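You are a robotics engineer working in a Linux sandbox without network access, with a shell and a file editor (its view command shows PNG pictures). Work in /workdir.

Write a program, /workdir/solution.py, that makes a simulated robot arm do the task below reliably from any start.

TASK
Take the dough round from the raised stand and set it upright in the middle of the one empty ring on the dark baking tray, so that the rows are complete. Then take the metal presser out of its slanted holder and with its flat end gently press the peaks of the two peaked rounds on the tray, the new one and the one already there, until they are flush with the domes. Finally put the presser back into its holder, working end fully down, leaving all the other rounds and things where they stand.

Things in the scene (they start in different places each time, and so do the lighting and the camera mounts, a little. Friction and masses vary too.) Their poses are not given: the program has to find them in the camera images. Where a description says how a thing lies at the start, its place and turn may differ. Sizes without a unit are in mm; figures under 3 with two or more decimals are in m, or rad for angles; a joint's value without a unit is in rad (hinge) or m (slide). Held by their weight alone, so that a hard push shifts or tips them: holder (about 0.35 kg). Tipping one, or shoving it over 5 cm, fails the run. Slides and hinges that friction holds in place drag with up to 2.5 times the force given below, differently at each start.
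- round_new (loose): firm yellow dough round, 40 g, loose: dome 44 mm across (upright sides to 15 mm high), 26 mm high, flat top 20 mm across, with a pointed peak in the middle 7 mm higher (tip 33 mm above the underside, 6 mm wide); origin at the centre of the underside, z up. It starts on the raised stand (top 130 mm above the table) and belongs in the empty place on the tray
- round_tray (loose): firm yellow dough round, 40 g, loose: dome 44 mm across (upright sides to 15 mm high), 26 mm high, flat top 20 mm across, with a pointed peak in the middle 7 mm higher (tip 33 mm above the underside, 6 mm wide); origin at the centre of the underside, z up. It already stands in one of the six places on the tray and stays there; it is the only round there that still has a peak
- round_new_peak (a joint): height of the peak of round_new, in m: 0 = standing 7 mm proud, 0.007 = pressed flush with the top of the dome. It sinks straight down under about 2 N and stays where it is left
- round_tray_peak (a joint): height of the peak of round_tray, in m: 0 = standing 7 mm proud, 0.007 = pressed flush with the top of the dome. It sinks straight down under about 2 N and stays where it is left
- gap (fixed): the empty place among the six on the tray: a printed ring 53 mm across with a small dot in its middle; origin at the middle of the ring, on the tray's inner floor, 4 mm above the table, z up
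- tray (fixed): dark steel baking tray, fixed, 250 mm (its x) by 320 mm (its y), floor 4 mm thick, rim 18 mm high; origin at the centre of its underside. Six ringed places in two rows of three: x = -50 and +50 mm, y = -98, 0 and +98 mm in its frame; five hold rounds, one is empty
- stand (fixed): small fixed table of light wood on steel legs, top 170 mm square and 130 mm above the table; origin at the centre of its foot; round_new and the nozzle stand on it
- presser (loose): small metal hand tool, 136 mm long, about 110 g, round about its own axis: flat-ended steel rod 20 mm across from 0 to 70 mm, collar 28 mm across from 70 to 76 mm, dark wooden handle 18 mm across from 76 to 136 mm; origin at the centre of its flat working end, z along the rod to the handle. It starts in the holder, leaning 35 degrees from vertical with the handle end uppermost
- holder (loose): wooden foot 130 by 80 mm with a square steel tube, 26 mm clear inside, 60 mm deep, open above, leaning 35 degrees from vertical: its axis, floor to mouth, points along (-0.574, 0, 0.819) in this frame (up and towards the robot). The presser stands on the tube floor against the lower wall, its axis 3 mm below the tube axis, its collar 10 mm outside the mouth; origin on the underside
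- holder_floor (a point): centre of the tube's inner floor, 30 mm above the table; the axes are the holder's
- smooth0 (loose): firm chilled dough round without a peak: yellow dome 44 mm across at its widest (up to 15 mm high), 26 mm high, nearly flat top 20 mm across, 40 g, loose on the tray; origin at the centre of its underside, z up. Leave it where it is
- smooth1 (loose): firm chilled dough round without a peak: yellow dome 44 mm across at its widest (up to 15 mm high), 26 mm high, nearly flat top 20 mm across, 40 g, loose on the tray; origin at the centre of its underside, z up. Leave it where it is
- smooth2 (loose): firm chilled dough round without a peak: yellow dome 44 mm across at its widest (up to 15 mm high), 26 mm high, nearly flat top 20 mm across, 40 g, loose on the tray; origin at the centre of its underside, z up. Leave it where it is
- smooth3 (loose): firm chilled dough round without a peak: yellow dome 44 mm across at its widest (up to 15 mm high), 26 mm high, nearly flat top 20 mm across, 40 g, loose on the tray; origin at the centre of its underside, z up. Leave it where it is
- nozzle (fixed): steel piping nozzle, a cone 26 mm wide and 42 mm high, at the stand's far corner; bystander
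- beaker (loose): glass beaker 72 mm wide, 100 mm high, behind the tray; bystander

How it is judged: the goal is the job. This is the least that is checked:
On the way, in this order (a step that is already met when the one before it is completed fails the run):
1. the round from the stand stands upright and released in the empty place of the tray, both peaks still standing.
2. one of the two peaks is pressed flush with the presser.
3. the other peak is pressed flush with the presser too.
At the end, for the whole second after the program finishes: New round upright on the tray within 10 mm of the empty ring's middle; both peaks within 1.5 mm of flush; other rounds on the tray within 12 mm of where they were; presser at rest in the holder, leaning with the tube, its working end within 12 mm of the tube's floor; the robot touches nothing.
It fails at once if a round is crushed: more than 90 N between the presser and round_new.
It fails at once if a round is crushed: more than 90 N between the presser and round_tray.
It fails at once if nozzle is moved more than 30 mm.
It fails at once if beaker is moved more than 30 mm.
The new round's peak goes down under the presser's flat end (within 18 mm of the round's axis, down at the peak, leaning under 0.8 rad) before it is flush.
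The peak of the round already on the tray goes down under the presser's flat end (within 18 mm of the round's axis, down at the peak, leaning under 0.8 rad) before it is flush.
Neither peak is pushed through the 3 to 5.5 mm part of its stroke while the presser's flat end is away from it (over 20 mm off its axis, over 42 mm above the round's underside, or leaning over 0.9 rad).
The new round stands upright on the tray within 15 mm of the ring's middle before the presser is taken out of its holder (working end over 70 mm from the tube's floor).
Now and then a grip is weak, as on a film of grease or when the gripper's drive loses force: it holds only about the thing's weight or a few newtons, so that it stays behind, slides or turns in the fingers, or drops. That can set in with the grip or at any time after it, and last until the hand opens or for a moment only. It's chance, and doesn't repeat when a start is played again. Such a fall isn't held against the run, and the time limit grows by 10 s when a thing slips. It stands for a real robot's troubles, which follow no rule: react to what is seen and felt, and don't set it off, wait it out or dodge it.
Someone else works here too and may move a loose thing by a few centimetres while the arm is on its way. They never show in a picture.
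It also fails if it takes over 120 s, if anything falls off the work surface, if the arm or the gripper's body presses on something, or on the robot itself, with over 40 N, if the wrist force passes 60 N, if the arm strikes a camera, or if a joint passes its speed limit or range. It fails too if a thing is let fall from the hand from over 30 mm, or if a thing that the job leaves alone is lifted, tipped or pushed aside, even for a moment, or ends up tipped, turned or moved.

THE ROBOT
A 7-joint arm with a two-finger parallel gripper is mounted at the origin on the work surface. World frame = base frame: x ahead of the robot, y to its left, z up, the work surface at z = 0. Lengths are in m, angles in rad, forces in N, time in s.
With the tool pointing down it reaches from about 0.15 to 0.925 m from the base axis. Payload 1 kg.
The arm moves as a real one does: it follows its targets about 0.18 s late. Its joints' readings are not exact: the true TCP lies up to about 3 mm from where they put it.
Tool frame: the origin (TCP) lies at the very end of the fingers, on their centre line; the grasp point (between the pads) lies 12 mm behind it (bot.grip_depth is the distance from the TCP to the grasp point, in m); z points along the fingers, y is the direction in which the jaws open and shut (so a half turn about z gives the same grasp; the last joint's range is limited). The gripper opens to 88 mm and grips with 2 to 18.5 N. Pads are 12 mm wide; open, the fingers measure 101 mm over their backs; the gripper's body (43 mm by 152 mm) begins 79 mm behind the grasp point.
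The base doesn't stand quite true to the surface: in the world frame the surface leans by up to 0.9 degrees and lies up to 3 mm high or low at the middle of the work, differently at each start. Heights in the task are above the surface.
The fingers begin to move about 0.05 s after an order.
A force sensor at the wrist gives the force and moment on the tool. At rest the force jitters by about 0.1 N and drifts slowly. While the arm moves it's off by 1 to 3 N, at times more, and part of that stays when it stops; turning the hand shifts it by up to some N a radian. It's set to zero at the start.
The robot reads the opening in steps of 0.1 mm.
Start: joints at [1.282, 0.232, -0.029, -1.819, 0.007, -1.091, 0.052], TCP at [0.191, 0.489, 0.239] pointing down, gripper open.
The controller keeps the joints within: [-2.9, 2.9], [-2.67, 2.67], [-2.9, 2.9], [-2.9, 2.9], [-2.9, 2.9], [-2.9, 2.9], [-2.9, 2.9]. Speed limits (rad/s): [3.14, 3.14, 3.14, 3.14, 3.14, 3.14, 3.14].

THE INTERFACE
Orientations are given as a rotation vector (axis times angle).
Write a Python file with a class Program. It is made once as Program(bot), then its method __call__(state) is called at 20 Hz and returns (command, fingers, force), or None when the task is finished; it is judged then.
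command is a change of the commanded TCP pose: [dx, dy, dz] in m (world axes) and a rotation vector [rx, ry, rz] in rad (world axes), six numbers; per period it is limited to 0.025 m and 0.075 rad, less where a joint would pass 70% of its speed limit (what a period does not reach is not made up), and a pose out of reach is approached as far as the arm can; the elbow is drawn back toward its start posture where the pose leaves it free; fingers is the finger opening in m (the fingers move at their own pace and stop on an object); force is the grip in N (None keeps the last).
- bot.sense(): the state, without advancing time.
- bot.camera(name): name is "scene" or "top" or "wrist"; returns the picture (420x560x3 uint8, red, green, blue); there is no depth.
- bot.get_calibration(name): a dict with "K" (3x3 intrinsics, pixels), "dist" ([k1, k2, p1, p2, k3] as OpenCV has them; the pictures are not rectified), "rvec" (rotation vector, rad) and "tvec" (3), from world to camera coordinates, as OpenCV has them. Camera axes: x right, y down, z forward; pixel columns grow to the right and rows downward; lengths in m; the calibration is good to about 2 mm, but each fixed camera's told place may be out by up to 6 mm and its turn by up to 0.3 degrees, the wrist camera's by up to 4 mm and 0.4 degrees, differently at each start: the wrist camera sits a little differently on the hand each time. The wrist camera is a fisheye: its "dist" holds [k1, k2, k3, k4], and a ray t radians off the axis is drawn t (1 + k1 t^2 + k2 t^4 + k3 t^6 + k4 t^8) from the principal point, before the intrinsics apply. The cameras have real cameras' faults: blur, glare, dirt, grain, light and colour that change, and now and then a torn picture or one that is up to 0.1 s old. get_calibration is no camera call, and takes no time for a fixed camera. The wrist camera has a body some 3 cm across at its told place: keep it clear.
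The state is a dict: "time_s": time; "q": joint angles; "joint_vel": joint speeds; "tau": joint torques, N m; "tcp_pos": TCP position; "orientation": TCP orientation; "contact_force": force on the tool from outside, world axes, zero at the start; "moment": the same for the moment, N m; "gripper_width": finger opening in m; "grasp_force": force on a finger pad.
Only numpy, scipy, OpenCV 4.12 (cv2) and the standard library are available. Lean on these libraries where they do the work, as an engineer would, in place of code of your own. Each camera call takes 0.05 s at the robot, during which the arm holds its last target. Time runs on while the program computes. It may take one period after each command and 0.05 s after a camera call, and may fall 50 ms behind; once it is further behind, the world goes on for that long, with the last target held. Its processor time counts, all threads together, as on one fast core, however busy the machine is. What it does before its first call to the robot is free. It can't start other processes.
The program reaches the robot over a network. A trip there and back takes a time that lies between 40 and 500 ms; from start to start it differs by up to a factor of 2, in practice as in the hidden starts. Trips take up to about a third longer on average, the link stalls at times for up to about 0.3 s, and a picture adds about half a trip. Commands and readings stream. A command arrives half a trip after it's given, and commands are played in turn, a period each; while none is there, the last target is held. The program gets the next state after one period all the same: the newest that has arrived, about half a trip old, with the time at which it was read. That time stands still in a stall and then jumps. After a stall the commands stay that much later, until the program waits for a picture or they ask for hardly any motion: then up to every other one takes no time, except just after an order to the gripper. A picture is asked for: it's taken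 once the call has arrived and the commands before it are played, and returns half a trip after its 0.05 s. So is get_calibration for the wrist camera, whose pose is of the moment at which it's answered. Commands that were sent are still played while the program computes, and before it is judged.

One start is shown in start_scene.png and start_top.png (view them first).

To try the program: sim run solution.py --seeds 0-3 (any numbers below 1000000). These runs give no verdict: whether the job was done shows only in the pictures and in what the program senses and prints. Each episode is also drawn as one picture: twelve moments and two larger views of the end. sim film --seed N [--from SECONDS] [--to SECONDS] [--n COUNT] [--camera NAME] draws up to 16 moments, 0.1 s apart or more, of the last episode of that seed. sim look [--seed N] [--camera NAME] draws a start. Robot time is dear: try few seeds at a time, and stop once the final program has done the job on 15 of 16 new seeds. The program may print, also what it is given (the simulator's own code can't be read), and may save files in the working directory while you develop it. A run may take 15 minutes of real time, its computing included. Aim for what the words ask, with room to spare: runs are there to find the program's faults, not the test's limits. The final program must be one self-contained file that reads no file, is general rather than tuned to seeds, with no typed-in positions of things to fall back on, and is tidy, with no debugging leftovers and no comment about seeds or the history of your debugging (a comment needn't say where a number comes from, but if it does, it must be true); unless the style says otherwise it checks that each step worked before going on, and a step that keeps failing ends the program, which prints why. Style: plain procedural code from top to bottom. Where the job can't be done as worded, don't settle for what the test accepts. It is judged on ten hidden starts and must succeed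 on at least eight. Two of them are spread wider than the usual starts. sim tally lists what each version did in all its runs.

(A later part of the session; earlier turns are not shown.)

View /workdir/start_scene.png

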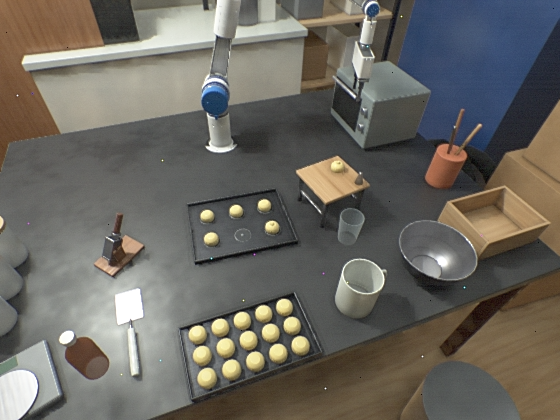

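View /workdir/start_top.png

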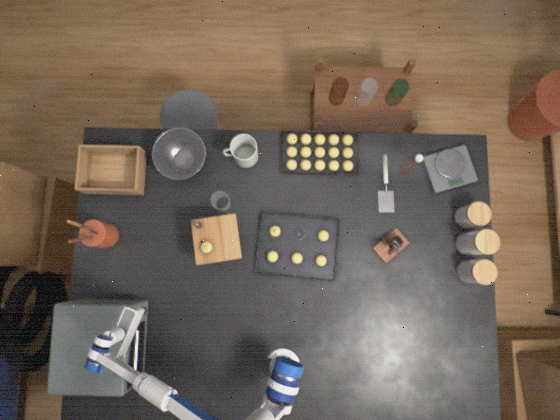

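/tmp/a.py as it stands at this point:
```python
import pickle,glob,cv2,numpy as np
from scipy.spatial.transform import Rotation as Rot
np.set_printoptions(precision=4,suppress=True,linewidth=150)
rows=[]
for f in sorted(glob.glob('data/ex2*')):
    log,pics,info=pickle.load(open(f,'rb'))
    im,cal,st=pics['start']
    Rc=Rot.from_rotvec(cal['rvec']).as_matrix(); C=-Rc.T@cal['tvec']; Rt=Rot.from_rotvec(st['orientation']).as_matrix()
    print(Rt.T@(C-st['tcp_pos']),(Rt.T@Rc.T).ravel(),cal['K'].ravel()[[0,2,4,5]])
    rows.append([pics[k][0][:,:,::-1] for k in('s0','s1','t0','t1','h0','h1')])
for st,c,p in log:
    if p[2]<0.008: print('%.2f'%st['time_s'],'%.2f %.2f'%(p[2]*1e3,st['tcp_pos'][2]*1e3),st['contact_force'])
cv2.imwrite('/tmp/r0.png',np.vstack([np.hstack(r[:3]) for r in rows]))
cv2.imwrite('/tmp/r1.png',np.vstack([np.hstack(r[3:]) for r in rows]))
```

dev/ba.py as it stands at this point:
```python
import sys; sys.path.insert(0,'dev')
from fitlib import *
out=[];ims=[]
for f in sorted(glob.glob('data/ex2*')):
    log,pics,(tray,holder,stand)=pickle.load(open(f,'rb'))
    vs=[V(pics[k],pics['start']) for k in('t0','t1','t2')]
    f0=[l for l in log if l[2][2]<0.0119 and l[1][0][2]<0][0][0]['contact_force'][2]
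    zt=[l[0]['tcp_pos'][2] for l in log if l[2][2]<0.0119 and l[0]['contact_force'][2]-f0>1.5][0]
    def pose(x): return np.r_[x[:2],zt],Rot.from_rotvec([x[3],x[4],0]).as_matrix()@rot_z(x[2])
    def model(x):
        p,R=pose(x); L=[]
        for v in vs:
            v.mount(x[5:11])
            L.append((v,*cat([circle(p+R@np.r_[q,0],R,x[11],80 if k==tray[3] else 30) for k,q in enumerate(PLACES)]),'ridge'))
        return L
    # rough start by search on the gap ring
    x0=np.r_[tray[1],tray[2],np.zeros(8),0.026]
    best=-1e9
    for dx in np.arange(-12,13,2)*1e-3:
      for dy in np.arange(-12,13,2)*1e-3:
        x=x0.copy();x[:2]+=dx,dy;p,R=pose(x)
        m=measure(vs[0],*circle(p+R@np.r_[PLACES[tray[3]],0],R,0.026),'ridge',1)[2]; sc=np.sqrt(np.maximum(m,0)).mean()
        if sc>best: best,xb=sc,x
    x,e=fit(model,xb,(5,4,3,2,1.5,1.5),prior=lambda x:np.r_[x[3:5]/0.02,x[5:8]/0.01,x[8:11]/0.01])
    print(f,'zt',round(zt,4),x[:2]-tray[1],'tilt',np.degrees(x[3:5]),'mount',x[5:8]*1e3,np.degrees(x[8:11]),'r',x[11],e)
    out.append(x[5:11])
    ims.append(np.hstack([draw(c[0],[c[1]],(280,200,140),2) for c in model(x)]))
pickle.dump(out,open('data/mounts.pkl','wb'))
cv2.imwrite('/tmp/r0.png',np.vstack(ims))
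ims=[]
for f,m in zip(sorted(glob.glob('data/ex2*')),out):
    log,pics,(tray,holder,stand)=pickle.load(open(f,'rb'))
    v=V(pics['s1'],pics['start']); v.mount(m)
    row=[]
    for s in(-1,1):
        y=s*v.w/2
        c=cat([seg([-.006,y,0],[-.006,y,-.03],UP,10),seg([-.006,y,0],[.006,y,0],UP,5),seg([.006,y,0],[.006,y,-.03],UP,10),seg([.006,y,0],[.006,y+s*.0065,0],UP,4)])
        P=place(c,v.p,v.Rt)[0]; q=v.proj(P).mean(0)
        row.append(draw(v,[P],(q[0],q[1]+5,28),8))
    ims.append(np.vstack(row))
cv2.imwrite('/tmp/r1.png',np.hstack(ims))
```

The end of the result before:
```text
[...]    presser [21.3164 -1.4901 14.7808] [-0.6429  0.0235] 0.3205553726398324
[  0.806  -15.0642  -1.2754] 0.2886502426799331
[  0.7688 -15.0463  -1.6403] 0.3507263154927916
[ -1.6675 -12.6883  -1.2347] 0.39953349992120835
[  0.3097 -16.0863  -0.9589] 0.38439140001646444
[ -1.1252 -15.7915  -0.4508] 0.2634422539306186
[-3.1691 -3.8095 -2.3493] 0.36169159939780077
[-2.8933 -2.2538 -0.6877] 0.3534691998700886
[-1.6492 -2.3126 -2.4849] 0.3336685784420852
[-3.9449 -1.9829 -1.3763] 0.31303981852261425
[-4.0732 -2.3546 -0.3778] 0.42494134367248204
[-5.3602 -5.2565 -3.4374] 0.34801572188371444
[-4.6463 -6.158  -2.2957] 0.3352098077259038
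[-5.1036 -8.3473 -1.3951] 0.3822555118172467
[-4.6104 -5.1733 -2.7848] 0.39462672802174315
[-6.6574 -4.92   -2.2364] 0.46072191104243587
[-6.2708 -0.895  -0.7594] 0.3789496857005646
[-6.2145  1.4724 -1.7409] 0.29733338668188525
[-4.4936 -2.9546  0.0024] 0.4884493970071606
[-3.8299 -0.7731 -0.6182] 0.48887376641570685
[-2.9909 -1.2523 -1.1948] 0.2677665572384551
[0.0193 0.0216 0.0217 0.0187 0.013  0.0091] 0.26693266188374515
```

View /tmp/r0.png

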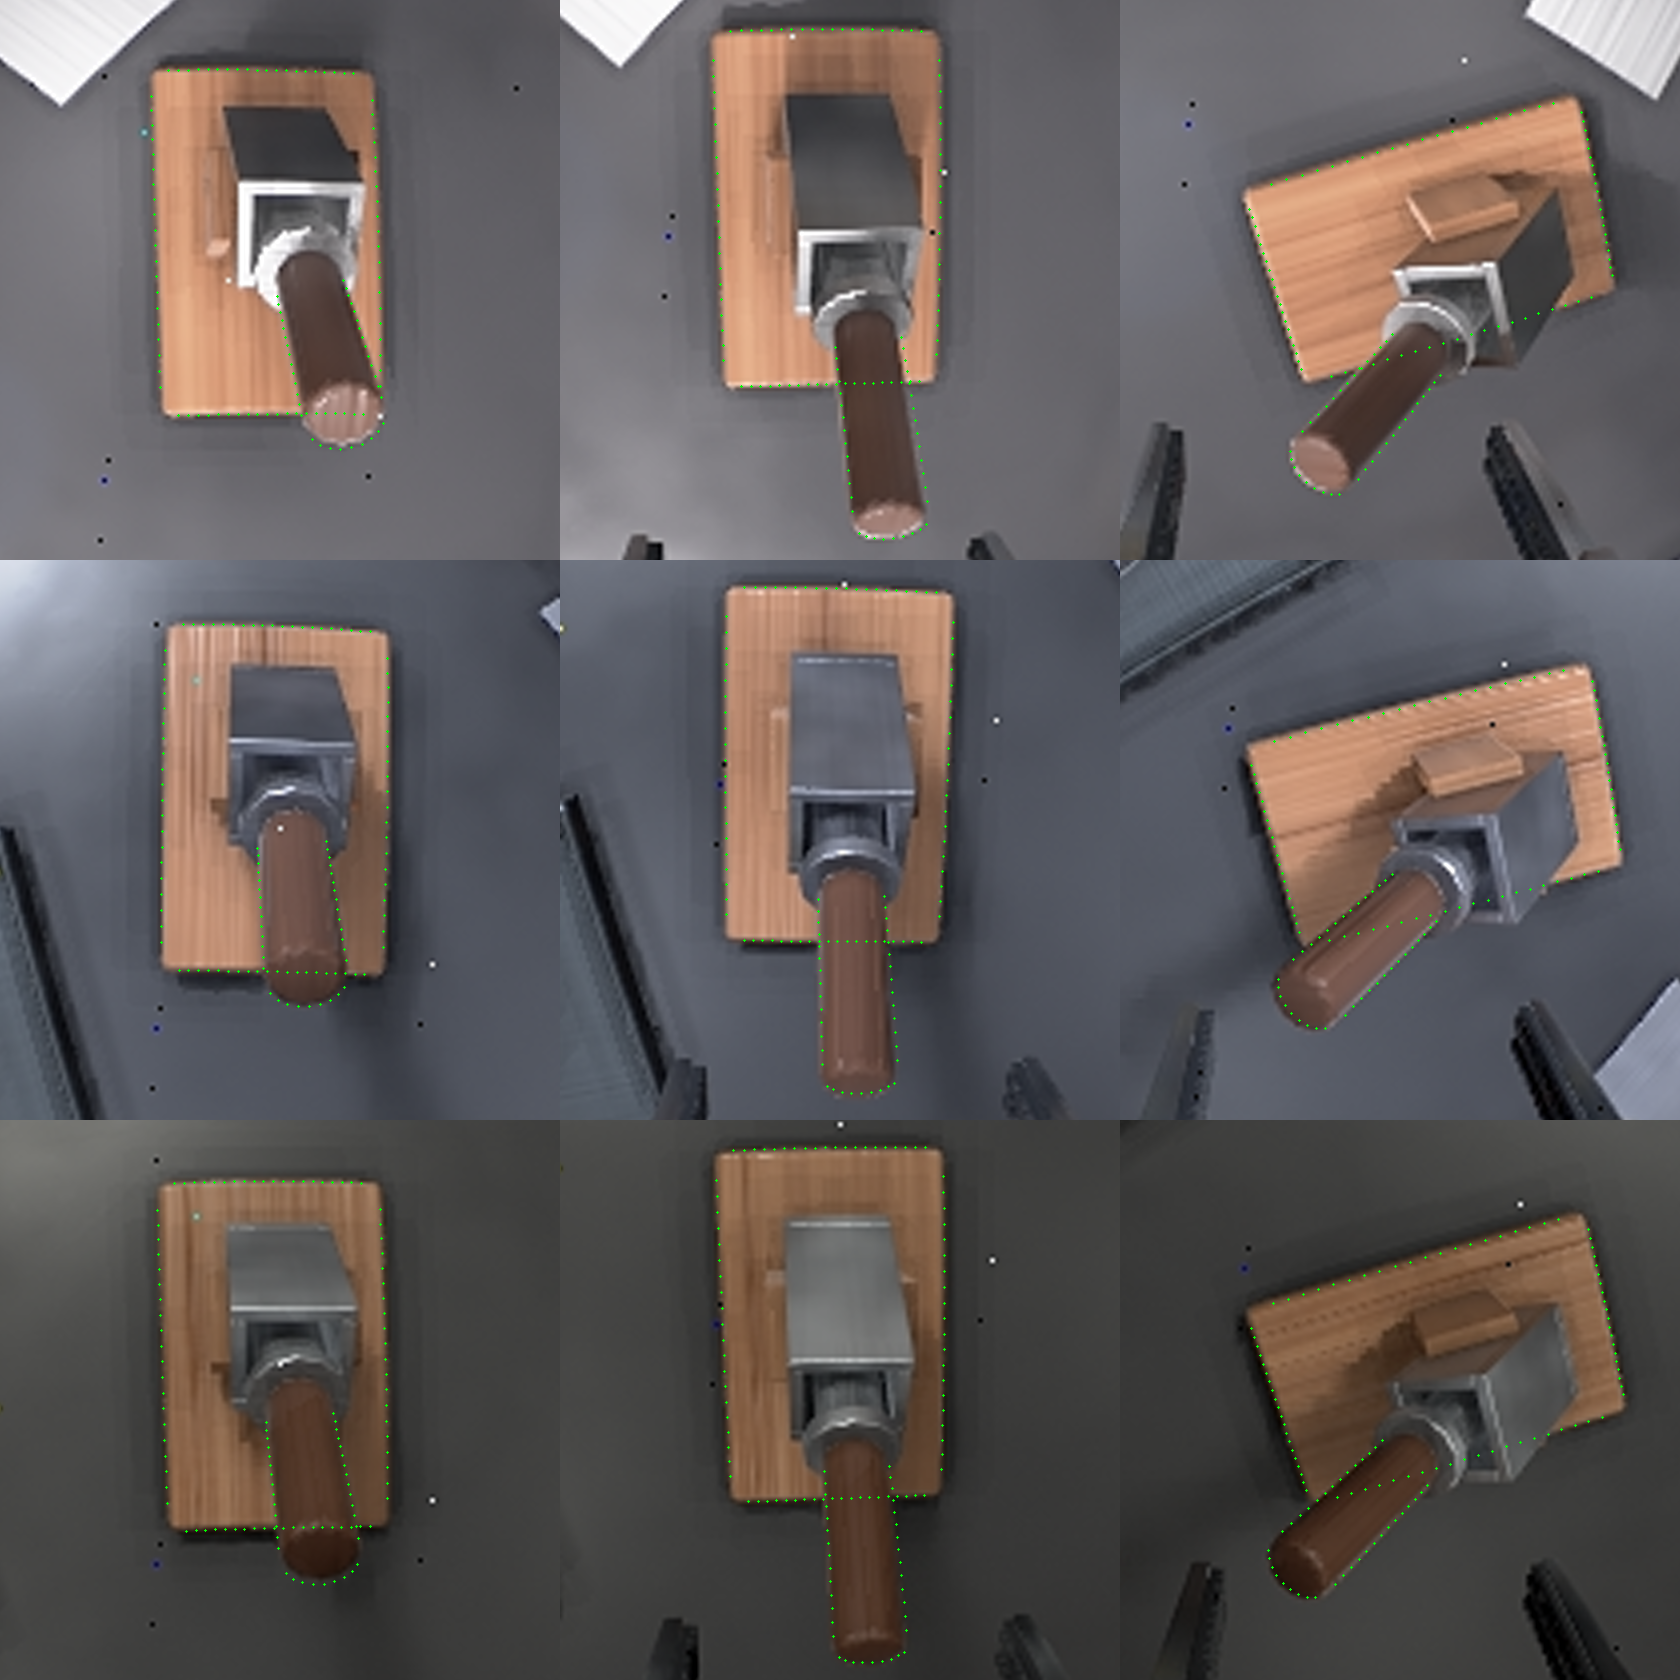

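```bash
cd /workdir; cat > solution.py <<'E'
"""Complete the rows on the baking tray, press both peaks flush, put the presser back.

A fixed camera gives rough places. Everything that has to be exact is measured with the
wrist camera, by fitting the outlines of known shapes to the edges in its pictures, and
contacts are found by feel. Functions that move the arm are generators which yield one
command per period; job(), at the bottom, calls them in order.
"""
from types import SimpleNamespace

import cv2
import numpy as np
from scipy.optimize import least_squares
from scipy.spatial.transform import Rotation

cv2.setNumThreads(1)

PERIOD = 0.05
TRIES = 4
X, Y, UP = np.eye(3)

# Shapes, in m.
PLACES = np.array([[x, y, 0.0] for x in (-0.05, 0.05) for y in (-0.098, 0.0, 0.098)])
RING_RADIUS = 0.0257
TRAY_SIZE, TRAY_FLOOR = (0.25, 0.32), 0.004
STAND_SIZE, STAND_HEIGHT = (0.17, 0.17), 0.13
DOME = np.array([[0.0195, 0.0], [0.0217, 0.004], [0.0217, 0.014], [0.0185, 0.0195],
                 [0.013, 0.024], [0.009, 0.0255]])          # radius, height
DOME_HEIGHT, PEAK_HEIGHT = 0.026, 0.007
FOOT_SIZE, FOOT_HEIGHT = (0.13, 0.08), 0.012
LEAN = np.radians(35)
TUBE_AXIS = np.array([-np.sin(LEAN), 0.0, np.cos(LEAN)])
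TUBE_UP = np.array([np.cos(LEAN), 0.0, np.sin(LEAN)])       # from lower to upper wall
TUBE_FLOOR = np.array([0.0245, 0.0, 0.018])                 # from the middle of the foot's top
TUBE_DEPTH, TUBE_PLAY = 0.06, 0.003
GRIP_AT = 0.095                                             # along the presser from its flat end

# What an edge looks like: weights of red, green and blue by which inside exceeds outside,
# or any change of colour, or a thin bright line.
BRIGHT = np.array([1.0, 1.0, -0.5])
YELLOW = np.array([0.7, 0.7, -1.0])
RED = np.array([1.0, -0.6, -0.4])
DARK = np.array([-0.4, -0.4, -0.2])
ANY, LINE = "any", "line"
HUE_BOOST = np.array([[0.33, 0.33, 0.33], [2.0, -2.0, 0.0], [0.0, 1.5, -1.5]])


class StepFailed(Exception):
    """A step did not have the result it should have."""


class Dropped(StepFailed):
    """The fingers have lost what they held."""


# ---------------------------------------------------------------- geometry

def norm(v):
    return np.linalg.norm(v, axis=-1)


def unit(v):
    return v / norm(v)[..., None]


def dot(a, b):
    return (a * b).sum(-1, keepdims=True)


def turn(rotvec):
    return Rotation.from_rotvec(rotvec).as_matrix()


def wrap(angle, period=2 * np.pi):
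    return (angle + period / 2) % period - period / 2


def azimuth(v):
    return np.arctan2(v[1], v[0])


def hand_down(yaw, tilt=0.0):
    """Tool orientation: pointing down, camera towards yaw, hand leaning that way by tilt."""
    return turn(yaw * UP) @ turn(tilt * Y) @ turn(np.pi * X)


def frame(p, yaw, tilt=(0.0, 0.0)):
    """Pose of a thing that stands on the slightly leaning work surface."""
    return SimpleNamespace(p=np.array(p), yaw=yaw, tilt=np.array(tilt),
                           R=turn([*tilt, 0.0]) @ turn(yaw * UP))


def to_world(pose, points):
    return pose.p + points @ pose.R.T


def to_local(pose, points):
    return (points - pose.p) @ pose.R


def distance_outside(pose, size, points):
    """Horizontal distance of points from a rectangle; 0 inside it."""
    return norm(np.maximum(np.abs(to_local(pose, points)[..., :2]) - np.array(size) / 2, 0))


def grid_around(centre, reach, spacing):
    steps = np.arange(-reach, reach + spacing / 2, spacing)
    return centre + np.stack(np.meshgrid(steps, steps, [0.0], indexing="ij"), -1)[:, :, 0]


# ---------------------------------------------------------------- outlines
# An outline is (points, tangents), running clockwise as the camera sees it.

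def join(outlines):
    return tuple(np.concatenate(part, -2) for part in zip(*outlines))


def placed(pose, outline):
    return to_world(pose, outline[0]), outline[1] @ pose.R.T


def segment(a, b, count):
    a, b = np.array(a), np.array(b)
    return a + np.linspace(0.08, 0.92, count)[:, None] * (b - a), np.tile(unit(b - a), (count, 1))


def rectangle_outline(size):
    corners = np.array([[1, 1, 0], [1, -1, 0], [-1, -1, 0], [-1, 1, 0]]) * [*size, 0] / 2
    return join([segment(corners[i - 1], corners[i], 22) for i in range(4)])


def ring_outline(centre, count):
    angle = np.linspace(0, 2 * np.pi, count, endpoint=False)[:, None]
    out = np.cos(angle) * X + np.sin(angle) * Y
    return centre + RING_RADIUS * out, np.cross(out, UP)


def finger_outline(width):
    """The last 22 mm of both fingers, in the tool frame."""
    y = width / 2
    points, tangents = join([
        segment([-0.006, y + 0.0004, -0.022], [-0.006, y + 0.0004, -0.002], 14),
        segment([-0.006, y + 0.0004, -0.0015], [0.004, y + 0.0004, -0.0015], 5),
        segment([0.005, y + 0.0032, 0.0015], [0.005, y + 0.0052, 0.0015], 6),
        segment([0.005, y + 0.0069, -0.002], [0.005, y + 0.008, -0.022], 14)])
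    return join([(points, tangents), (points * [1, -1, 1], tangents * [-1, 1, -1])])


def round_outline(view, base, count=32):
    """Silhouette of upright rounds with their undersides at base (..., 3)."""
    base = base[..., None, :]
    sight = base + 0.5 * DOME_HEIGHT * UP - view.eye
    ray = unit(sight)
    across = unit(np.cross(ray, X))
    angle = np.linspace(0, 2 * np.pi, count, endpoint=False)[:, None]
    out = np.cos(angle) * across + np.sin(angle) * np.cross(ray, across)
    normal = out - ray * DOME[:, 0].max() / norm(sight)[..., None]
    level = normal * [1, 1, 0]
    extreme = DOME[(norm(level)[..., None] * DOME[:, 0] + normal[..., 2:] * DOME[:, 1]).argmax(-1)]
    return base + unit(level) * extreme[..., :1] + UP * extreme[..., 1:], np.cross(ray, out)


def presser_outlines(view, tip, axis):
    """Edges of pressers with their flat ends at tip (..., 3), as (outline, look) pairs."""
    tip, axis = tip[..., None, :], axis[..., None, :]
    side = unit(np.cross(axis, tip - view.eye))
    near = np.cross(axis, side)

    def flanks(start, stop, radius, count):
        along = tip + np.linspace(start, stop, count)[:, None] * axis
        return join([(along + s * radius * side, np.broadcast_to(s * axis, along.shape))
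                     for s in (1, -1)])

    def arc(at, radius, half):
        angle = np.linspace(-1.0, 1.0, 11)[:, None]
        out = half * np.cos(angle) * near + np.sin(angle) * side
        return tip + at * axis + radius * out, np.cross(out, axis)

    handle = join([flanks(0.082, 0.132, 0.009, 10), arc(0.076, 0.009, 1), arc(0.1355, 0.009, -1)])
    steel = join([flanks(0.004, 0.056, 0.010, 10), arc(0.0, 0.010, 1), arc(0.070, 0.014, 1)])
    return [(handle, RED), (steel, ANY)]


# ---------------------------------------------------------------- wrist camera

def aimed(view, mount):
    """The view with its camera pose set; mount corrects the told place and turn on the hand."""
    eye = to_world(view.hand, view.lens.p + mount[:3])
    return SimpleNamespace(**{**vars(view), "eye": eye,
                              "axes": view.hand.R @ turn(mount[3:]) @ view.lens.R})


def project(view, points):
    local = (points.reshape(-1, 3) - view.eye) @ view.axes
    flat = local[None, :, :2] / np.maximum(local[None, :, 2:], 1e-3)
    pixels = cv2.fisheye.distortPoints(flat, view.lens.K, view.lens.dist)
    return pixels.reshape(points.shape[:-1] + (2,))


def sample(image, pixels):
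    """Image values at an array (rows, columns, 2) of pixel positions."""
    return cv2.remap(image, pixels.astype(np.float32), None, cv2.INTER_CUBIC,
                     borderMode=cv2.BORDER_REPLICATE)


def pixels_and_normals(view, outline):
    points, tangents = outline
    pixels = project(view, points)
    along = project(view, points + 1e-4 * tangents) - pixels + 1e-9
    return pixels, unit(along)[..., ::-1] * [1, -1]


def contrast(step, look_of_edge):
    return norm(step @ HUE_BOOST.T) if look_of_edge is ANY else step @ look_of_edge


def edge_score(view, outline, look_of_edge):
    """How much of an edge there is under each of many candidate outlines."""
    pixels, normals = pixels_and_normals(view, outline)
    step = sample(view.image, pixels - 1.5 * normals) - sample(view.image, pixels + 1.5 * normals)
    return np.sqrt(np.maximum(contrast(step, look_of_edge), 0)).mean(-1)


def find_edges(view, outline, look_of_edge, reach):
    """The strongest edge within reach pixels across each point: place, normal, offset, strength."""
    pixels, normals = pixels_and_normals(view, outline)
    offsets = np.arange(-reach - 2, reach + 2.1, 0.5)
    profile = sample(view.image, pixels[:, None] + offsets[:, None] * normals[:, None])
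    if look_of_edge is LINE:
        grey = profile.mean(2)
        response = grey[:, 3:-3] - (grey[:, :-6] + grey[:, 6:]) / 2
    else:
        response = contrast(profile[:, 2:-4] - profile[:, 4:-2], look_of_edge)
    best = response[:, 1:-1].argmax(1) + 1
    before, top, after = (response[np.arange(len(best)), best + i] for i in (-1, 0, 1))
    fraction = (before - after) / np.minimum(before - 2 * top + after, -1e-6) / 2
    offset = offsets[best + 3] + 0.5 * np.clip(fraction, -1, 1)
    strength = np.where(top >= np.maximum(before, after), np.maximum(top, 0), 0)
    return pixels + offset[:, None] * normals, normals, offset, strength


def fit(model, guess, spread, reaches):
    """Move the parameters until the model's outlines lie on edges.

    model(parameters) lists (view, outline, look of the edge); spread says how far each
    parameter may well be from its guess. Returns the parameters and, for each outline,
    the share of its points that lie on an edge.
    """
    guess, spread = np.array(guess, float), np.array(spread, float)
    scaled = np.zeros(len(guess))
    for reach in reaches:
        edges = [find_edges(*part, reach) for part in model(guess + spread * scaled)]
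        weights = [np.minimum(e[3] / max(np.percentile(e[3], 60), 1e-3), 1) for e in edges]
        softness = max(0.5, reach / 4)

        def misses(trial):
            parts = zip(model(guess + spread * trial), edges, weights)
            miss = np.concatenate([w * dot(project(view, outline[0]) - e[0], e[1])[:, 0]
                                   for (view, outline, _), e, w in parts])
            robust = np.sign(miss) * softness * np.sqrt(np.log1p((miss / softness) ** 2))
            return np.r_[robust, trial]

        scaled = least_squares(misses, scaled, max_nfev=6).x
    found = guess + spread * scaled
    edges = [find_edges(*part, 4) for part in model(found)]
    return found, [np.mean((np.abs(e[2]) < 1.0) & (e[3] > 1.0)) for e in edges]


# ---------------------------------------------------------------- rough places

def rough_rectangle(feature, grid, size):
    """Place and yaw of the rectangle that stands out best, on all four sides, in a plan."""
    cell = grid[1, 0, 0] - grid[0, 0, 0]
    rows, columns = feature.shape
    span = int(np.hypot(rows, columns))
    half_x, half_y = size[0] / cell / 2, size[1] / cell / 2
    best_score, best = -np.inf, None
    for degrees in range(0, 90 if size[0] == size[1] else 180, 5):
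        spin = cv2.getRotationMatrix2D((columns / 2, rows / 2), degrees, 1)
        spin[:, 2] += (span - columns) / 2, (span - rows) / 2
        turned = cv2.warpAffine(feature, spin, (span, span), borderMode=cv2.BORDER_REPLICATE)
        sides = []
        for axis, half, box in ((0, half_x, (int(2 * half_y - 2) | 1, 3)),
                                (1, half_y, (3, int(2 * half_x - 2) | 1))):
            strips = cv2.blur(turned, box)
            sides += [np.roll(strips, s * round(half - 2), axis)
                      - np.roll(strips, s * round(half + 2), axis) for s in (1, -1)]
        score = cv2.warpAffine(np.min(sides, 0) + 0.25 * np.mean(sides, 0), spin, (columns, rows),
                               flags=cv2.WARP_INVERSE_MAP | cv2.INTER_LINEAR)
        index = np.unravel_index(score.argmax(), score.shape)
        if score[index] > best_score:
            best_score, best = score[index], (grid[index], -np.radians(degrees))
    if best_score < 8:
        raise StepFailed(f"no rectangle of {size[0]} by {size[1]} m in the picture")
    centre, yaw = best
    return frame(centre, azimuth(centre) + wrap(yaw - azimuth(centre), np.pi))


def yellow_spots(plan, grid):
    """Middles of the round-sized yellow spots in a plan with 4 mm cells, the clearest first."""
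    yellow = cv2.GaussianBlur(plan @ YELLOW, (0, 0), 2.5)
    surround = cv2.circle(np.zeros((21, 21), np.uint8), (10, 10), 10, 1)
    spot = yellow - cv2.dilate(yellow, surround)
    summit = (spot == cv2.dilate(spot, np.ones((9, 9)))) & (spot > 4)
    return grid[summit][np.argsort(-spot[summit])[:25]]


def rough_tray(spots):
    """Tray pose and the index of its empty place, from spots that fill five of six places."""
    best_miss, best = np.inf, None
    for a in spots:
        for b in spots[np.abs(norm(spots - a) - PLACES[2, 1]) < 0.015]:
            yaw = wrap(azimuth(b - a) - np.pi / 2, np.pi)
            places = PLACES @ turn(yaw * UP).T
            for centre in a - places:
                gaps = norm((centre + places)[:, None] - spots)
                miss = np.sort(gaps.min(1))
                if miss[5] > 0.03 and miss[4] < 0.02 and miss[:5].sum() < best_miss:
                    best_miss = miss[:5].sum()
                    best = frame([*centre[:2], TRAY_FLOOR], yaw), gaps.min(1).argmax()
    if best is None:
        raise StepFailed("no tray with five rounds and one empty place in the picture")
    return best


def survey(bot, camera):
    """Rough poses of tray, stand and holder from one picture of a fixed camera."""
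    image = cv2.medianBlur(bot.camera(camera), 3).astype(np.float32)
    lens = bot.get_calibration(camera)

    def plan_at(height):
        """The reachable surface ahead of the robot, drawn to scale at the given height."""
        grid = np.stack(np.meshgrid(np.arange(0.15, 0.85, 0.004), np.arange(-0.66, 0.66, 0.004),
                                    [height], indexing="ij"), -1)[:, :, 0]
        pixels = cv2.projectPoints(grid.reshape(-1, 3), lens["rvec"], lens["tvec"],
                                   lens["K"], lens["dist"])[0]
        return sample(image, pixels.reshape(*grid.shape[:2], 2)), grid

    plan, grid = plan_at(FOOT_HEIGHT)
    tray, gap = rough_tray(yellow_spots(plan, grid))
    holder = rough_rectangle(np.float32(plan @ RED), grid, FOOT_SIZE)
    plan, grid = plan_at(STAND_HEIGHT)
    stand = rough_rectangle(np.float32(plan @ BRIGHT), grid, STAND_SIZE)
    return SimpleNamespace(tray=tray, gap=gap, holder=holder, stand=stand)


# ---------------------------------------------------------------- exact places

def fit_stand(view, stand):
    def model(x):
        return [(view, placed(frame(x[:3], x[3]), rectangle_outline(STAND_SIZE)), BRIGHT)]

    x, (support,) = fit(model, [*stand.p, stand.yaw], [0.02, 0.02, 0.005, 0.1], (20, 10, 4, 2))
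    if support < 0.6:
        raise StepFailed("the stand's edges are not clear")
    return frame(x[:3], x[3])


def fit_mount(far, near, stand):
    """Camera mount and stand pose from two turns of the hand, and the fingers before the stand."""
    def fingers(mount):
        return [(aimed(near, mount), placed(near.hand, finger_outline(near.width)), DARK)]

    def model(x):
        top = placed(frame(x[6:9], x[9], x[10:12]), rectangle_outline(np.add(STAND_SIZE, x[12])))
        return fingers(x[:6]) + [(aimed(view, x[:6]), top, BRIGHT) for view in (far, near)]

    shift, _ = fit(lambda x: fingers(np.r_[x, 0, 0, 0]), np.zeros(3), [0.004] * 3, (8, 4, 2))
    x, support = fit(model, [*shift, 0, 0, 0, *stand.p, stand.yaw, 0, 0, 0],
                     [0.003] * 3 + [0.008] * 3 + [0.01] * 3 + [0.02, 0.01, 0.01, 0.0005], (7, 3, 2))
    if min(support) < 0.5 or norm(x[:3]) > 0.01:
        raise StepFailed("the wrist camera's mount could not be measured")
    return x[:6], frame(x[6:9], x[9], x[10:12])


def fit_round(view, candidates, look_of_edge):
    """Middle of the underside of the round that stands at or near one of the candidates."""
    candidates = candidates.reshape(-1, 3)
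    start = candidates[edge_score(view, round_outline(view, candidates, 24), look_of_edge).argmax()]

    def model(x):
        return [(view, round_outline(view, np.r_[x, start[2]], 48), look_of_edge)]

    x, (support,) = fit(model, start[:2], [0.005, 0.005], (3, 2))
    if support < 0.45:
        raise StepFailed("no upright round where one should be")
    return np.r_[x, start[2]]


def round_on_stand(view, stand):
    spots = to_world(stand, grid_around(np.zeros(3), STAND_SIZE[0] / 2 - 0.005, 0.0025))
    return fit_round(view, spots, ANY)


def nozzle_on_stand(view, stand):
    """The nozzle stands on the corner of the stand that is darkest."""
    corners = 0.06 * np.array([[1, 1, 0], [1, -1, 0], [-1, -1, 0], [-1, 1, 0]])
    patches = [to_world(stand, grid_around(c + 0.01 * UP, 0.008, 0.002)) for c in corners]
    light = [(sample(view.image, project(view, patch)) @ BRIGHT).mean() for patch in patches]
    return to_world(stand, corners[np.argmin(light)])


def fit_tray(view, tray, gap):
    """Tray pose: first from the five rounds, then exactly from the printed rings."""
    full = np.delete(PLACES, gap, 0)
    rings = [ring_outline(PLACES[gap], 60), join([ring_outline(place, 30) for place in full])]

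    def rounds_model(x):
        bases = to_world(frame(x[:3], x[3], tray.tilt), full)
        return [(view, tuple(a.reshape(-1, 3) for a in round_outline(view, bases)), YELLOW)]

    def rings_model(x):
        return [(view, placed(frame(x[:3], x[3], x[4:]), ring), LINE) for ring in rings]

    x, _ = fit(rounds_model, [*tray.p, tray.yaw], [0.02, 0.02, 0.003, 0.05], (18, 9, 4))
    x, support = fit(rings_model, [*x, *tray.tilt], [0.003] * 3 + [0.02, 0.005, 0.005], (3, 2, 1.5))
    if support[0] < 0.4:
        raise StepFailed("the empty ring is not clear")
    return frame(x[:3], x[3], x[4:])


def peak_shade(view, base):
    """How dark the crease round a peak is, relative to the dome; near 0 on a smooth top."""
    patch = grid_around(base + (DOME_HEIGHT + 0.001) * UP, 0.016, 0.001)
    grey = sample(cv2.medianBlur(view.raw, 3), project(view, patch)).mean(2).astype(np.float32)
    disc = cv2.getStructuringElement(cv2.MORPH_ELLIPSE, (9, 9))
    crease = cv2.morphologyEx(cv2.GaussianBlur(grey, (0, 0), 0.8), cv2.MORPH_BLACKHAT, disc)
    top = norm(patch - patch[16, 16]) < 0.009
    return crease[top].mean() / grey[top].mean()


def fit_holder(view, holder):
    """Pose of the top of the holder's foot, which may have been moved some centimetres."""
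    grid = grid_around(holder.p, 0.16, 0.004)
    rough = rough_rectangle(np.float32(sample(view.image, project(view, grid)) @ RED),
                            grid, FOOT_SIZE)

    def model(x):
        return [(view, placed(frame(x[:3], x[3], holder.tilt), rectangle_outline(FOOT_SIZE)), RED)]

    x, (support,) = fit(model, [*rough.p, holder.yaw + wrap(rough.yaw - holder.yaw, np.pi)],
                        [0.01, 0.01, 0.003, 0.1], (8, 4, 2))
    if support < 0.5:
        raise StepFailed("the holder's foot is not clear")
    return frame(x[:3], x[3], holder.tilt)


def presser_in_holder(view, holder):
    """Where the presser's flat end is, in the holder's frame, if it leans in the tube."""
    seat = TUBE_FLOOR - TUBE_PLAY * TUBE_UP

    def tip(x):
        return seat + x[0] * TUBE_AXIS + x[1] * Y + x[2] * TUBE_UP

    def model(x):
        axis = holder.R @ unit(TUBE_AXIS + x[3] * Y)
        return [(view, *presser_outlines(view, to_world(holder, tip(x)), axis)[0])]

    x, (support,) = fit(model, np.zeros(4), [0.005, 0.002, 0.0005, 0.02], (8, 4, 2))
    if support < 0.4:
        raise StepFailed("the presser is not seen in its holder")
    return tip(x), unit(TUBE_AXIS + x[3] * Y)


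def held_pose(x):
    """Flat end and axis of the presser in the tool frame.

    x is (length from the flat end to the grasp point, angle to the fingers, offset across the pads).
    """
    length, angle, offset = (np.asarray(v)[..., None] for v in x)
    axis = -np.sin(angle) * X - np.cos(angle) * UP
    return offset * np.cross(axis, Y) - 0.0115 * UP - length * axis, axis


def presser_in_hand(view, hold):
    """How the presser is held now, given how it was held before."""
    def outlines(x):
        tip, axis = held_pose(x)
        return presser_outlines(view, to_world(view.hand, tip), axis @ view.hand.R.T)

    x, support = fit(lambda x: [(view, *part) for part in outlines(x)], hold,
                     [0.003, 0.03, 0.0007], (3, 2))
    return x


# ---------------------------------------------------------------- moving and feeling

def step(rig, p, R):
    """One period: command a pose, and notice if the fingers have lost what they held."""
    command = np.r_[p - rig.p, Rotation.from_matrix(R @ rig.R.T).as_rotvec()]
    rig.p, rig.R = p, R
    yield command, rig.opening, rig.grip
    if rig.held and rig.state["gripper_width"] < rig.held:
        rig.held, rig.lost_at = None, rig.state["tcp_pos"]
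        raise Dropped("it slipped out of the fingers")


def wait(rig, seconds):
    for _ in range(round(seconds / PERIOD)):
        yield from step(rig, rig.p, rig.R)


def move(rig, p, R=None, speed=0.42):
    """Go smoothly along a straight line."""
    p0, R0 = rig.p, rig.R
    spin = Rotation.from_matrix((R0 if R is None else R) @ R0.T).as_rotvec()
    way = norm(p - p0)
    seconds = max(1.57 * way / speed, 1.2 * norm(spin), np.sqrt(3.5 * way),
                  np.sqrt(norm(spin)), 0.2)
    for t in np.linspace(0, np.pi, int(seconds / PERIOD) + 2)[1:]:
        share = (1 - np.cos(t)) / 2
        yield from step(rig, p0 + share * (p - p0), turn(share * spin) @ R0)


def travel(rig, p, R, height):
    """Go up to the given height if lower, across, and down."""
    if rig.p[2] < height - 0.005:
        yield from move(rig, np.r_[rig.p[:2], height])
    yield from move(rig, np.r_[p[:2], max(p[2], height)], R)
    if p[2] < height:
        yield from move(rig, p)


def arrived(rig):
    return (norm(rig.state["tcp_pos"] - rig.p) < 0.0012
            and np.abs(rig.state["joint_vel"]).max() < 0.015)


def force_at_rest(rig):
    """Wait until the arm is known to stand still, and read the force sensor's offset."""
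    yield from wait(rig, 0.3)
    for _ in range(30):
        if arrived(rig):
            break
        yield from wait(rig, PERIOD)
    readings = []
    for _ in range(3):
        yield from wait(rig, PERIOD)
        readings.append(rig.state["contact_force"])
    return np.mean(readings, 0)


def creep(rig, goal, speed, rest_force, limit):
    """Move slowly towards goal, pausing while the link stalls; True if resisted by limit N."""
    heading = unit(goal - rig.p)
    heard = None
    while norm(goal - rig.p) > 1e-6:
        if (rest_force - rig.state["contact_force"]) @ heading > limit:
            return True
        stride = 0 if rig.state["time_s"] == heard else min(speed * PERIOD, norm(goal - rig.p))
        heard = rig.state["time_s"]
        yield from step(rig, rig.p + stride * heading, rig.R)
    return False


def look(rig):
    """A wrist picture taken at rest, with the hand's pose."""
    for _ in range(TRIES):
        yield from wait(rig, 0.35)
        raw = rig.bot.camera("wrist")
        rig.state = rig.bot.sense()
        if np.abs(rig.state["joint_vel"]).max() < 0.02:
            break
    hand = SimpleNamespace(p=rig.state["tcp_pos"], R=turn(rig.state["orientation"]))
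    if norm(hand.p - rig.p) > 0.003 or np.abs(hand.R - rig.R).max() > 0.015:
        rig.p, rig.R = hand.p, hand.R               # the controller cut a motion short
    view = SimpleNamespace(raw=raw, image=cv2.GaussianBlur(np.float32(raw), (0, 0), 0.7),
                           hand=hand, lens=rig.lens, width=rig.state["gripper_width"])
    return aimed(view, rig.mount)


def measure(rig, reader, *known):
    """reader(view, *known) on a new picture; a bad picture is taken again."""
    for attempt in range(3):
        rig.view = yield from look(rig)
        try:
            return reader(rig.view, *known)
        except StepFailed:
            if attempt == 2:
                raise


def grasp(rig, width, grip):
    """Close on a thing of the given width, and check that it is held with the force asked."""
    rig.opening, rig.grip = 0.0, grip
    widths = []
    for _ in range(60):
        yield from wait(rig, PERIOD)
        widths.append(rig.state["gripper_width"])
        if widths[-1] < width + 0.004 and len(widths) > 5 and np.ptp(widths[-5:]) < 0.0003:
            break
    if abs(widths[-1] - width) > 0.004 or rig.state["grasp_force"] < 0.5 * grip:
        force = rig.state["grasp_force"]
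        yield from release(rig, width + 0.025)
        raise StepFailed(f"the fingers closed to {widths[-1] * 1000:.0f} mm with {force:.1f} N")
    rig.held = width - 0.006


def release(rig, opening):
    rig.held, rig.opening = None, opening
    for _ in range(40):
        yield from wait(rig, PERIOD)
        if rig.state["gripper_width"] > opening - 0.008:
            return
    raise StepFailed("the fingers do not open")


# ---------------------------------------------------------------- the round

def roomy_yaw(p, parts, clearance, enough):
    """The yaw nearest to straight out that gives the parts (tool frame) enough clearance."""
    def merit(yaw):
        room = clearance(p + np.array(parts) @ hand_down(yaw).T).min()
        return min(room, enough) - 0.003 * abs(yaw - azimuth(p))

    return max(azimuth(p) + np.arange(-1.5, 1.51, 0.1), key=merit)


def calibrate_at_stand(rig, scene):
    """Measure the stand, the wrist camera's mount, the nozzle and the new round."""
    out = azimuth(scene.stand.p)
    rig.opening = 0.06
    yield from travel(rig, scene.stand.p + 0.10 * UP, hand_down(out + 0.6), 0.23)
    stand = yield from measure(rig, fit_stand, scene.stand)
    far = rig.view
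    R = hand_down(out - 0.7)
    yield from move(rig, stand.p + 0.035 * R[:, 0] + 0.06 * UP, R)
    rig.mount, scene.stand = yield from measure(rig, lambda near: fit_mount(far, near, stand))
    far = aimed(far, rig.mount)
    scene.nozzle = nozzle_on_stand(far, scene.stand)
    scene.new_round = round_on_stand(far, scene.stand)


def pick_round(rig, scene):
    """Grip the new round by its upright sides; returns its underside in the tool frame."""
    fingers = [[0, 0.045, 0], [0, -0.045, 0]]
    rig.opening = 0.075
    for _ in range(TRIES):
        base = scene.new_round
        R = hand_down(roomy_yaw(base, fingers, lambda p: norm(p - scene.nozzle), 0.04))
        yield from move(rig, base + 0.055 * UP - 0.01 * R[:, 0], R)
        scene.new_round = yield from measure(rig, round_on_stand, scene.stand)
        if norm(scene.new_round - base) < 0.008:
            break
    base = scene.new_round
    yield from move(rig, base + 0.035 * UP)
    yield from move(rig, base + 0.004 * UP, speed=0.06)
    scene.new_round = yield from measure(rig, fit_round, grid_around(base, 0.04, 0.0025), ANY)
    miss = to_local(rig.view.hand, scene.new_round)
    if abs(miss[0]) > 0.002 or abs(miss[1]) > 0.004:
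        yield from move(rig, rig.p + 0.05 * UP)
        raise StepFailed("the round is not between the fingers")
    yield from grasp(rig, 0.044, 12.0)
    return miss * [1, 0, 1]


def set_round_down(rig, scene, underside):
    """Carry the round to the empty ring and lower it until the tray is felt."""
    body = [[x, y, -0.09] for x in (-0.022, 0.022) for y in (-0.076, 0.076)] + [[0.1, -0.015, -0.15]]
    ring = to_world(scene.tray, PLACES[scene.gap])
    R = hand_down(roomy_yaw(ring, body, lambda p: distance_outside(scene.stand, STAND_SIZE, p), 0.035))
    yield from travel(rig, ring + 0.085 * UP - 0.03 * R[:, 0], R, rig.p[2] + 0.05)
    scene.tray = yield from measure(rig, fit_tray, scene.tray, scene.gap)
    held = fit_round(rig.view, grid_around(to_world(rig.view.hand, underside), 0.004, 0.002), YELLOW)
    print("inhand", to_local(rig.view.hand, held), underside)
    goal = to_world(scene.tray, PLACES[scene.gap]) - R @ underside
    yield from move(rig, goal + 0.03 * UP)
    yield from move(rig, goal + 0.004 * UP, speed=0.08)
    rest_force = yield from force_at_rest(rig)
    if not (yield from creep(rig, goal - 0.006 * UP, 0.003, rest_force, 1.0)):
        raise StepFailed("the tray was not felt under the round")
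    print("touch", rig.state["tcp_pos"] - goal)
    yield from move(rig, np.r_[rig.p[:2], rig.state["tcp_pos"][2] - 0.0005])
    yield from release(rig, 0.064)
    yield from move(rig, rig.p + 0.05 * UP)


def read_tray(view, scene):
    """The six rounds on the tray and the shade of their tops."""
    places = to_world(scene.tray, PLACES)
    rounds = np.array([fit_round(view, grid_around(p, 0.012, 0.003), YELLOW) for p in places])
    return rounds, np.array([peak_shade(view, base) for base in rounds])


def look_over_tray(rig, scene):
    R = hand_down(scene.tray.yaw)
    yield from travel(rig, scene.tray.p + 0.1 * UP - 0.06 * R[:, 0], R, 0.1)
    rounds, shades = yield from measure(rig, read_tray, scene)
    print("placed", rounds[scene.gap] - to_world(scene.tray, PLACES[scene.gap]), shades.round(4))
    shades[scene.gap] = 0
    scene.peaked = [rounds[scene.gap], rounds[shades.argmax()]]


# ---------------------------------------------------------------- the presser

def hand_for(tip, yaw, lean, hold, tilt):
    """Tool pose that puts the held presser's flat end at tip, its handle leaning back from yaw."""
    R = turn([*tilt, 0.0]) @ hand_down(yaw, hold[1] - lean)
    return tip - R @ held_pose(hold)[0], R


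def hand_in_tube(holder, hold, along, across=0.0):
    """Tool pose for the presser on the tube's axis, along from the floor, raised by across."""
    tip = to_world(holder, TUBE_FLOOR + along * TUBE_AXIS + across * TUBE_UP)
    return hand_for(tip, holder.yaw, LEAN, hold, holder.tilt)


def take_presser(rig, scene):
    """Grip the handle with the hand upright and draw the presser out along the tube."""
    hold = np.array([GRIP_AT, LEAN, 0.0])
    scene.holder = frame(scene.holder.p, scene.holder.yaw, scene.tray.tilt)
    rig.opening = 0.085
    for _ in range(TRIES):
        before = scene.holder
        p, R = hand_in_tube(before, hold, 0.0, -TUBE_PLAY)
        yield from travel(rig, p + 0.075 * UP, R, 0.16)
        scene.holder = yield from measure(rig, fit_holder, before)
        if norm(scene.holder.p - before.p) < 0.02:
            break
    for _ in range(TRIES):
        before = scene.holder
        yield from move(rig, *hand_in_tube(before, hold, 0.0, -TUBE_PLAY), speed=0.12)
        scene.holder = yield from measure(rig, fit_holder, before)
        print("holder", scene.holder.p - before.p, scene.holder.yaw - before.yaw, presser_in_holder(rig.view, scene.holder))
        if norm(scene.holder.p - before.p) < 0.003:
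            break
    yield from move(rig, *hand_in_tube(scene.holder, hold, 0.0, -TUBE_PLAY))
    yield from grasp(rig, 0.018, 18.5)
    yield from move(rig, *hand_in_tube(scene.holder, hold, 0.003))
    yield from move(rig, *hand_in_tube(scene.holder, hold, 0.03), speed=0.06)
    print("hold", (yield from measure(rig, presser_in_hand, hold)) - hold)
    yield from move(rig, *hand_in_tube(scene.holder, hold, TUBE_DEPTH + 0.015), speed=0.08)
    return hold


def press_peak(rig, scene, base, hold):
    yaw, tilt = azimuth(base), scene.tray.tilt
    top = base + DOME_HEIGHT * UP
    p, R = hand_for(top + 0.025 * UP, yaw, 0.0, hold, tilt)
    yield from travel(rig, p, R, rig.p[2] + (0.03 if rig.p[2] > 0.15 else 0))
    base = yield from measure(rig, fit_round, grid_around(base, 0.03, 0.003), YELLOW)
    print("round", base + DOME_HEIGHT * UP - top, peak_shade(rig.view, base), "hold", presser_in_hand(rig.view, hold) - hold)
    flush, R = hand_for(base + DOME_HEIGHT * UP, yaw, 0.0, hold, tilt)
    yield from move(rig, flush + (PEAK_HEIGHT + 0.004) * UP, R, speed=0.05)
    rest_force = yield from force_at_rest(rig)
    felt = yield from creep(rig, flush + 0.0005 * UP, 0.004, rest_force, 6.5)
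    felt = felt or (yield from creep(rig, flush - 0.007 * UP, 0.0015, rest_force, 6.5))
    print("press", felt, rig.state["tcp_pos"] - flush, rig.state["time_s"])
    yield from wait(rig, 0.15)
    yield from move(rig, flush + 0.025 * UP, speed=0.08)
    view = yield from look(rig)
    print("after", peak_shade(view, base), "hold", presser_in_hand(view, hold) - hold)


def return_presser(rig, scene, hold):
    p, R = hand_in_tube(scene.holder, hold, TUBE_DEPTH + 0.05)
    yield from travel(rig, p, R, p[2])
    for _ in range(TRIES):
        before = scene.holder
        scene.holder = yield from measure(rig, fit_holder, before)
        print("holder", scene.holder.p - before.p, scene.holder.yaw - before.yaw, "hold", presser_in_hand(rig.view, hold) - hold)
        near = norm(rig.p - hand_in_tube(scene.holder, hold, TUBE_DEPTH + 0.01)[0]) < 0.003
        yield from move(rig, *hand_in_tube(scene.holder, hold, TUBE_DEPTH + 0.01), speed=0.1)
        if near:
            break
    yield from move(rig, *hand_in_tube(scene.holder, hold, TUBE_DEPTH + 0.004))
    rest_force = yield from force_at_rest(rig)
    for along, speed in ((TUBE_DEPTH - 0.01, 0.008), (0.008, 0.03), (0.0015, 0.01)):
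        if (yield from creep(rig, hand_in_tube(scene.holder, hold, along)[0], speed, rest_force, 2.5)):
            raise StepFailed("the presser does not enter the tube")
    yield from move(rig, *hand_in_tube(scene.holder, hold, 0.001, -0.002))
    yield from wait(rig, 0.2)
    yield from release(rig, 0.05)
    yield from move(rig, rig.p + 0.07 * UP)
    before = scene.holder
    scene.holder = yield from measure(rig, fit_holder, before)
    print("end", scene.holder.p - before.p, presser_in_holder(rig.view, scene.holder), TUBE_FLOOR - TUBE_PLAY * TUBE_UP)


# ---------------------------------------------------------------- the job

def read_lens(bot, hand):
    """The wrist camera's intrinsics and its told pose on the hand."""
    told = bot.get_calibration("wrist")
    axes = turn(told["rvec"]).T
    return SimpleNamespace(p=to_local(hand, -axes @ told["tvec"]), R=hand.R.T @ axes,
                           K=told["K"], dist=told["dist"])


def job(rig):
    rig.p, rig.R = rig.state["tcp_pos"], turn(rig.state["orientation"])
    rig.lens = read_lens(rig.bot, rig)
    scene = survey(rig.bot, "top")
    yield from calibrate_at_stand(rig, scene)
    print("mount", rig.mount, scene.stand.p, scene.stand.tilt, to_local(scene.stand, scene.new_round))
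    underside = yield from pick_round(rig, scene)
    yield from set_round_down(rig, scene, underside)
    print("tray", scene.tray.p, scene.tray.tilt)
    yield from look_over_tray(rig, scene)
    hold = yield from take_presser(rig, scene)
    for base in scene.peaked:
        yield from press_peak(rig, scene, base, hold)
    yield from return_presser(rig, scene, hold)


class Program:
    def __init__(self, bot):
        self.rig = SimpleNamespace(bot=bot, opening=0.088, grip=None, held=None, mount=np.zeros(6))
        self.commands = job(self.rig)

    def __call__(self, state):
        self.rig.state = state
        try:
            return next(self.commands, None)
        except StepFailed as reason:
            print(f"Stopped at {state['time_s']:.1f} s: {reason}")
            return None
E
cat > dev/hook.py <<'E'


# ---- development recorder
import pickle as _pk, time as _tm, traceback as _tb
np.set_printoptions(precision=4, suppress=True, linewidth=200)
_REC = dict(log=[], views=[], fits=[], top=[])
_look, _fit, _Program = look, fit, Program
def look(rig):
    v = yield from _look(rig)
    v.index = len(_REC['views']); v.t = rig.state['time_s']
    _REC['views'].append({k: x for k, x in vars(v).items() if k != 'image'})
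    return v
def fit(model, *a):
    x, s = _fit(model, *a)
    for (v, o, _), ss in zip(model(x), s):
        _REC['fits'].append((v.index, model.__qualname__, project(v, o[0]), ss, x))
    return x, s
class Program(_Program):
    def __call__(self, state):
        try:
            c = super().__call__(state)
        except Exception:
            print(_tb.format_exc()); c = None
        if c is None:
            _pk.dump(_REC, open('/workdir/data/run_%d.pkl' % int(_tm.time() * 10), 'wb'))
        else:
            _REC['log'].append((state, c, self.rig.p.copy()))
        return c
E
cat > dev/run.sh <<'E'
#!/bin/bash
# usage: run.sh seed [extra hook]
cd /workdir; cat solution.py dev/hook.py $2 > dev/rec.py
sim run dev/rec.py --seeds $1; f=$(ls -t data/run_*.pkl | head -1); mv $f data/s$1${3}.pkl
E
chmod +x dev/run.sh
cat > dev/show.py <<'E'
import sys,pickle,cv2,numpy as np
R=pickle.load(open(f'data/s{sys.argv[1]}.pkl','rb')); idx=[int(a) for a in sys.argv[2:]] or range(len(R['views']))
z=1.4 if len(idx)>6 else 2.2; ims=[]
for i in idx:
    v=R['views'][i]; M=np.array([[z,0,-150*z],[0,z,-90*z]])
    im=cv2.warpAffine(v['raw'][:,:,::-1].copy(),M,(int(260*z),int(260*z)),flags=cv2.INTER_CUBIC); txt=f"{i} t={v['t']:.0f}"
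    for j,name,px,s,x in R['fits']:
        if j==i:
            txt+=f' {s:.2f}'
            for q in px: cv2.circle(im,(int(round((q[0]-150)*z)),int(round((q[1]-90)*z))),0 if z<2 else 1,(0,255,0),-1)
    cv2.putText(im,txt,(3,12),0,0.42,(0,255,255)); ims.append(im)
n=5 if z<2 else 3
while len(ims)%n: ims.append(0*ims[0])
cv2.imwrite('/tmp/v.png',np.vstack([np.hstack(ims[i:i+n]) for i in range(0,len(ims),n)]))
E
cat > /tmp/off.py <<'E'
import sys,pickle,glob,time; sys.path.insert(0,'.')
from solution import *
np.set_printoptions(precision=4,suppress=True,linewidth=170)
cal=pickle.load(open(glob.glob('data/ex1*')[0],'rb'))[1][0][2]
for f,m in zip(sorted(glob.glob('data/ex2*')),pickle.load(open('data/mounts.pkl','rb'))):
    log,pics,info=pickle.load(open(f,'rb'))
    bot=SimpleNamespace(camera=lambda n:pics['top'][0],get_calibration=lambda n:pics['top' if n=='top' else 'start'][1])
    hand=lambda st:SimpleNamespace(p=st['tcp_pos'],R=turn(st['orientation']))
    lens=read_lens(bot,hand(pics['start'][2]))
    def V(k,m): raw,_,st=pics[k]; return aimed(SimpleNamespace(raw=raw,image=cv2.GaussianBlur(np.float32(raw),(0,0),.7),hand=hand(st),lens=lens,width=st['gripper_width']),m)
    t=time.process_time(); sc=survey(bot,'top'); 
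    st=fit_stand(V('s0',0*m),sc.stand); mm,st=fit_mount(V('s0',0*m),V('s1',0*m),st); print(mm,m,st.p,st.tilt)
    print(to_local(st,round_on_stand(V('s0',mm),st)),to_local(st,nozzle_on_stand(V('s0',mm),st)))
    tr=fit_tray(V('t0',mm),sc.tray,sc.gap); print(tr.p,tr.tilt)
    h=fit_holder(V('h1',mm),sc.holder); print(h.p,h.yaw,presser_in_holder(V('h1',mm),h),time.process_time()-t)
    v=V('t0',mm); print([round(float(peak_shade(v,fit_round(v,grid_around(p,.012,.003),YELLOW))),4) for k,p in enumerate(to_world(tr,PLACES)) if k!=sc.gap])
E
python3 /tmp/off.py
```

```text
Traceback (most recent call last):
  File "/tmp/off.py", line 11, in <module>
    t=time.process_time(); sc=survey(bot,'top');
                              ~~~~~~^^^^^^^^^^^
  File "/workdir/solution.py", line 339, in survey
    tray, gap = rough_tray(yellow_spots(plan, grid))
                ~~~~~~~~~~^^^^^^^^^^^^^^^^^^^^^^^^^^
  File "/workdir/solution.py", line 321, in rough_tray
    raise StepFailed("no tray with five rounds and one empty place in the picture")
solution.StepFailed: no tray with five rounds and one empty place in the picture
```

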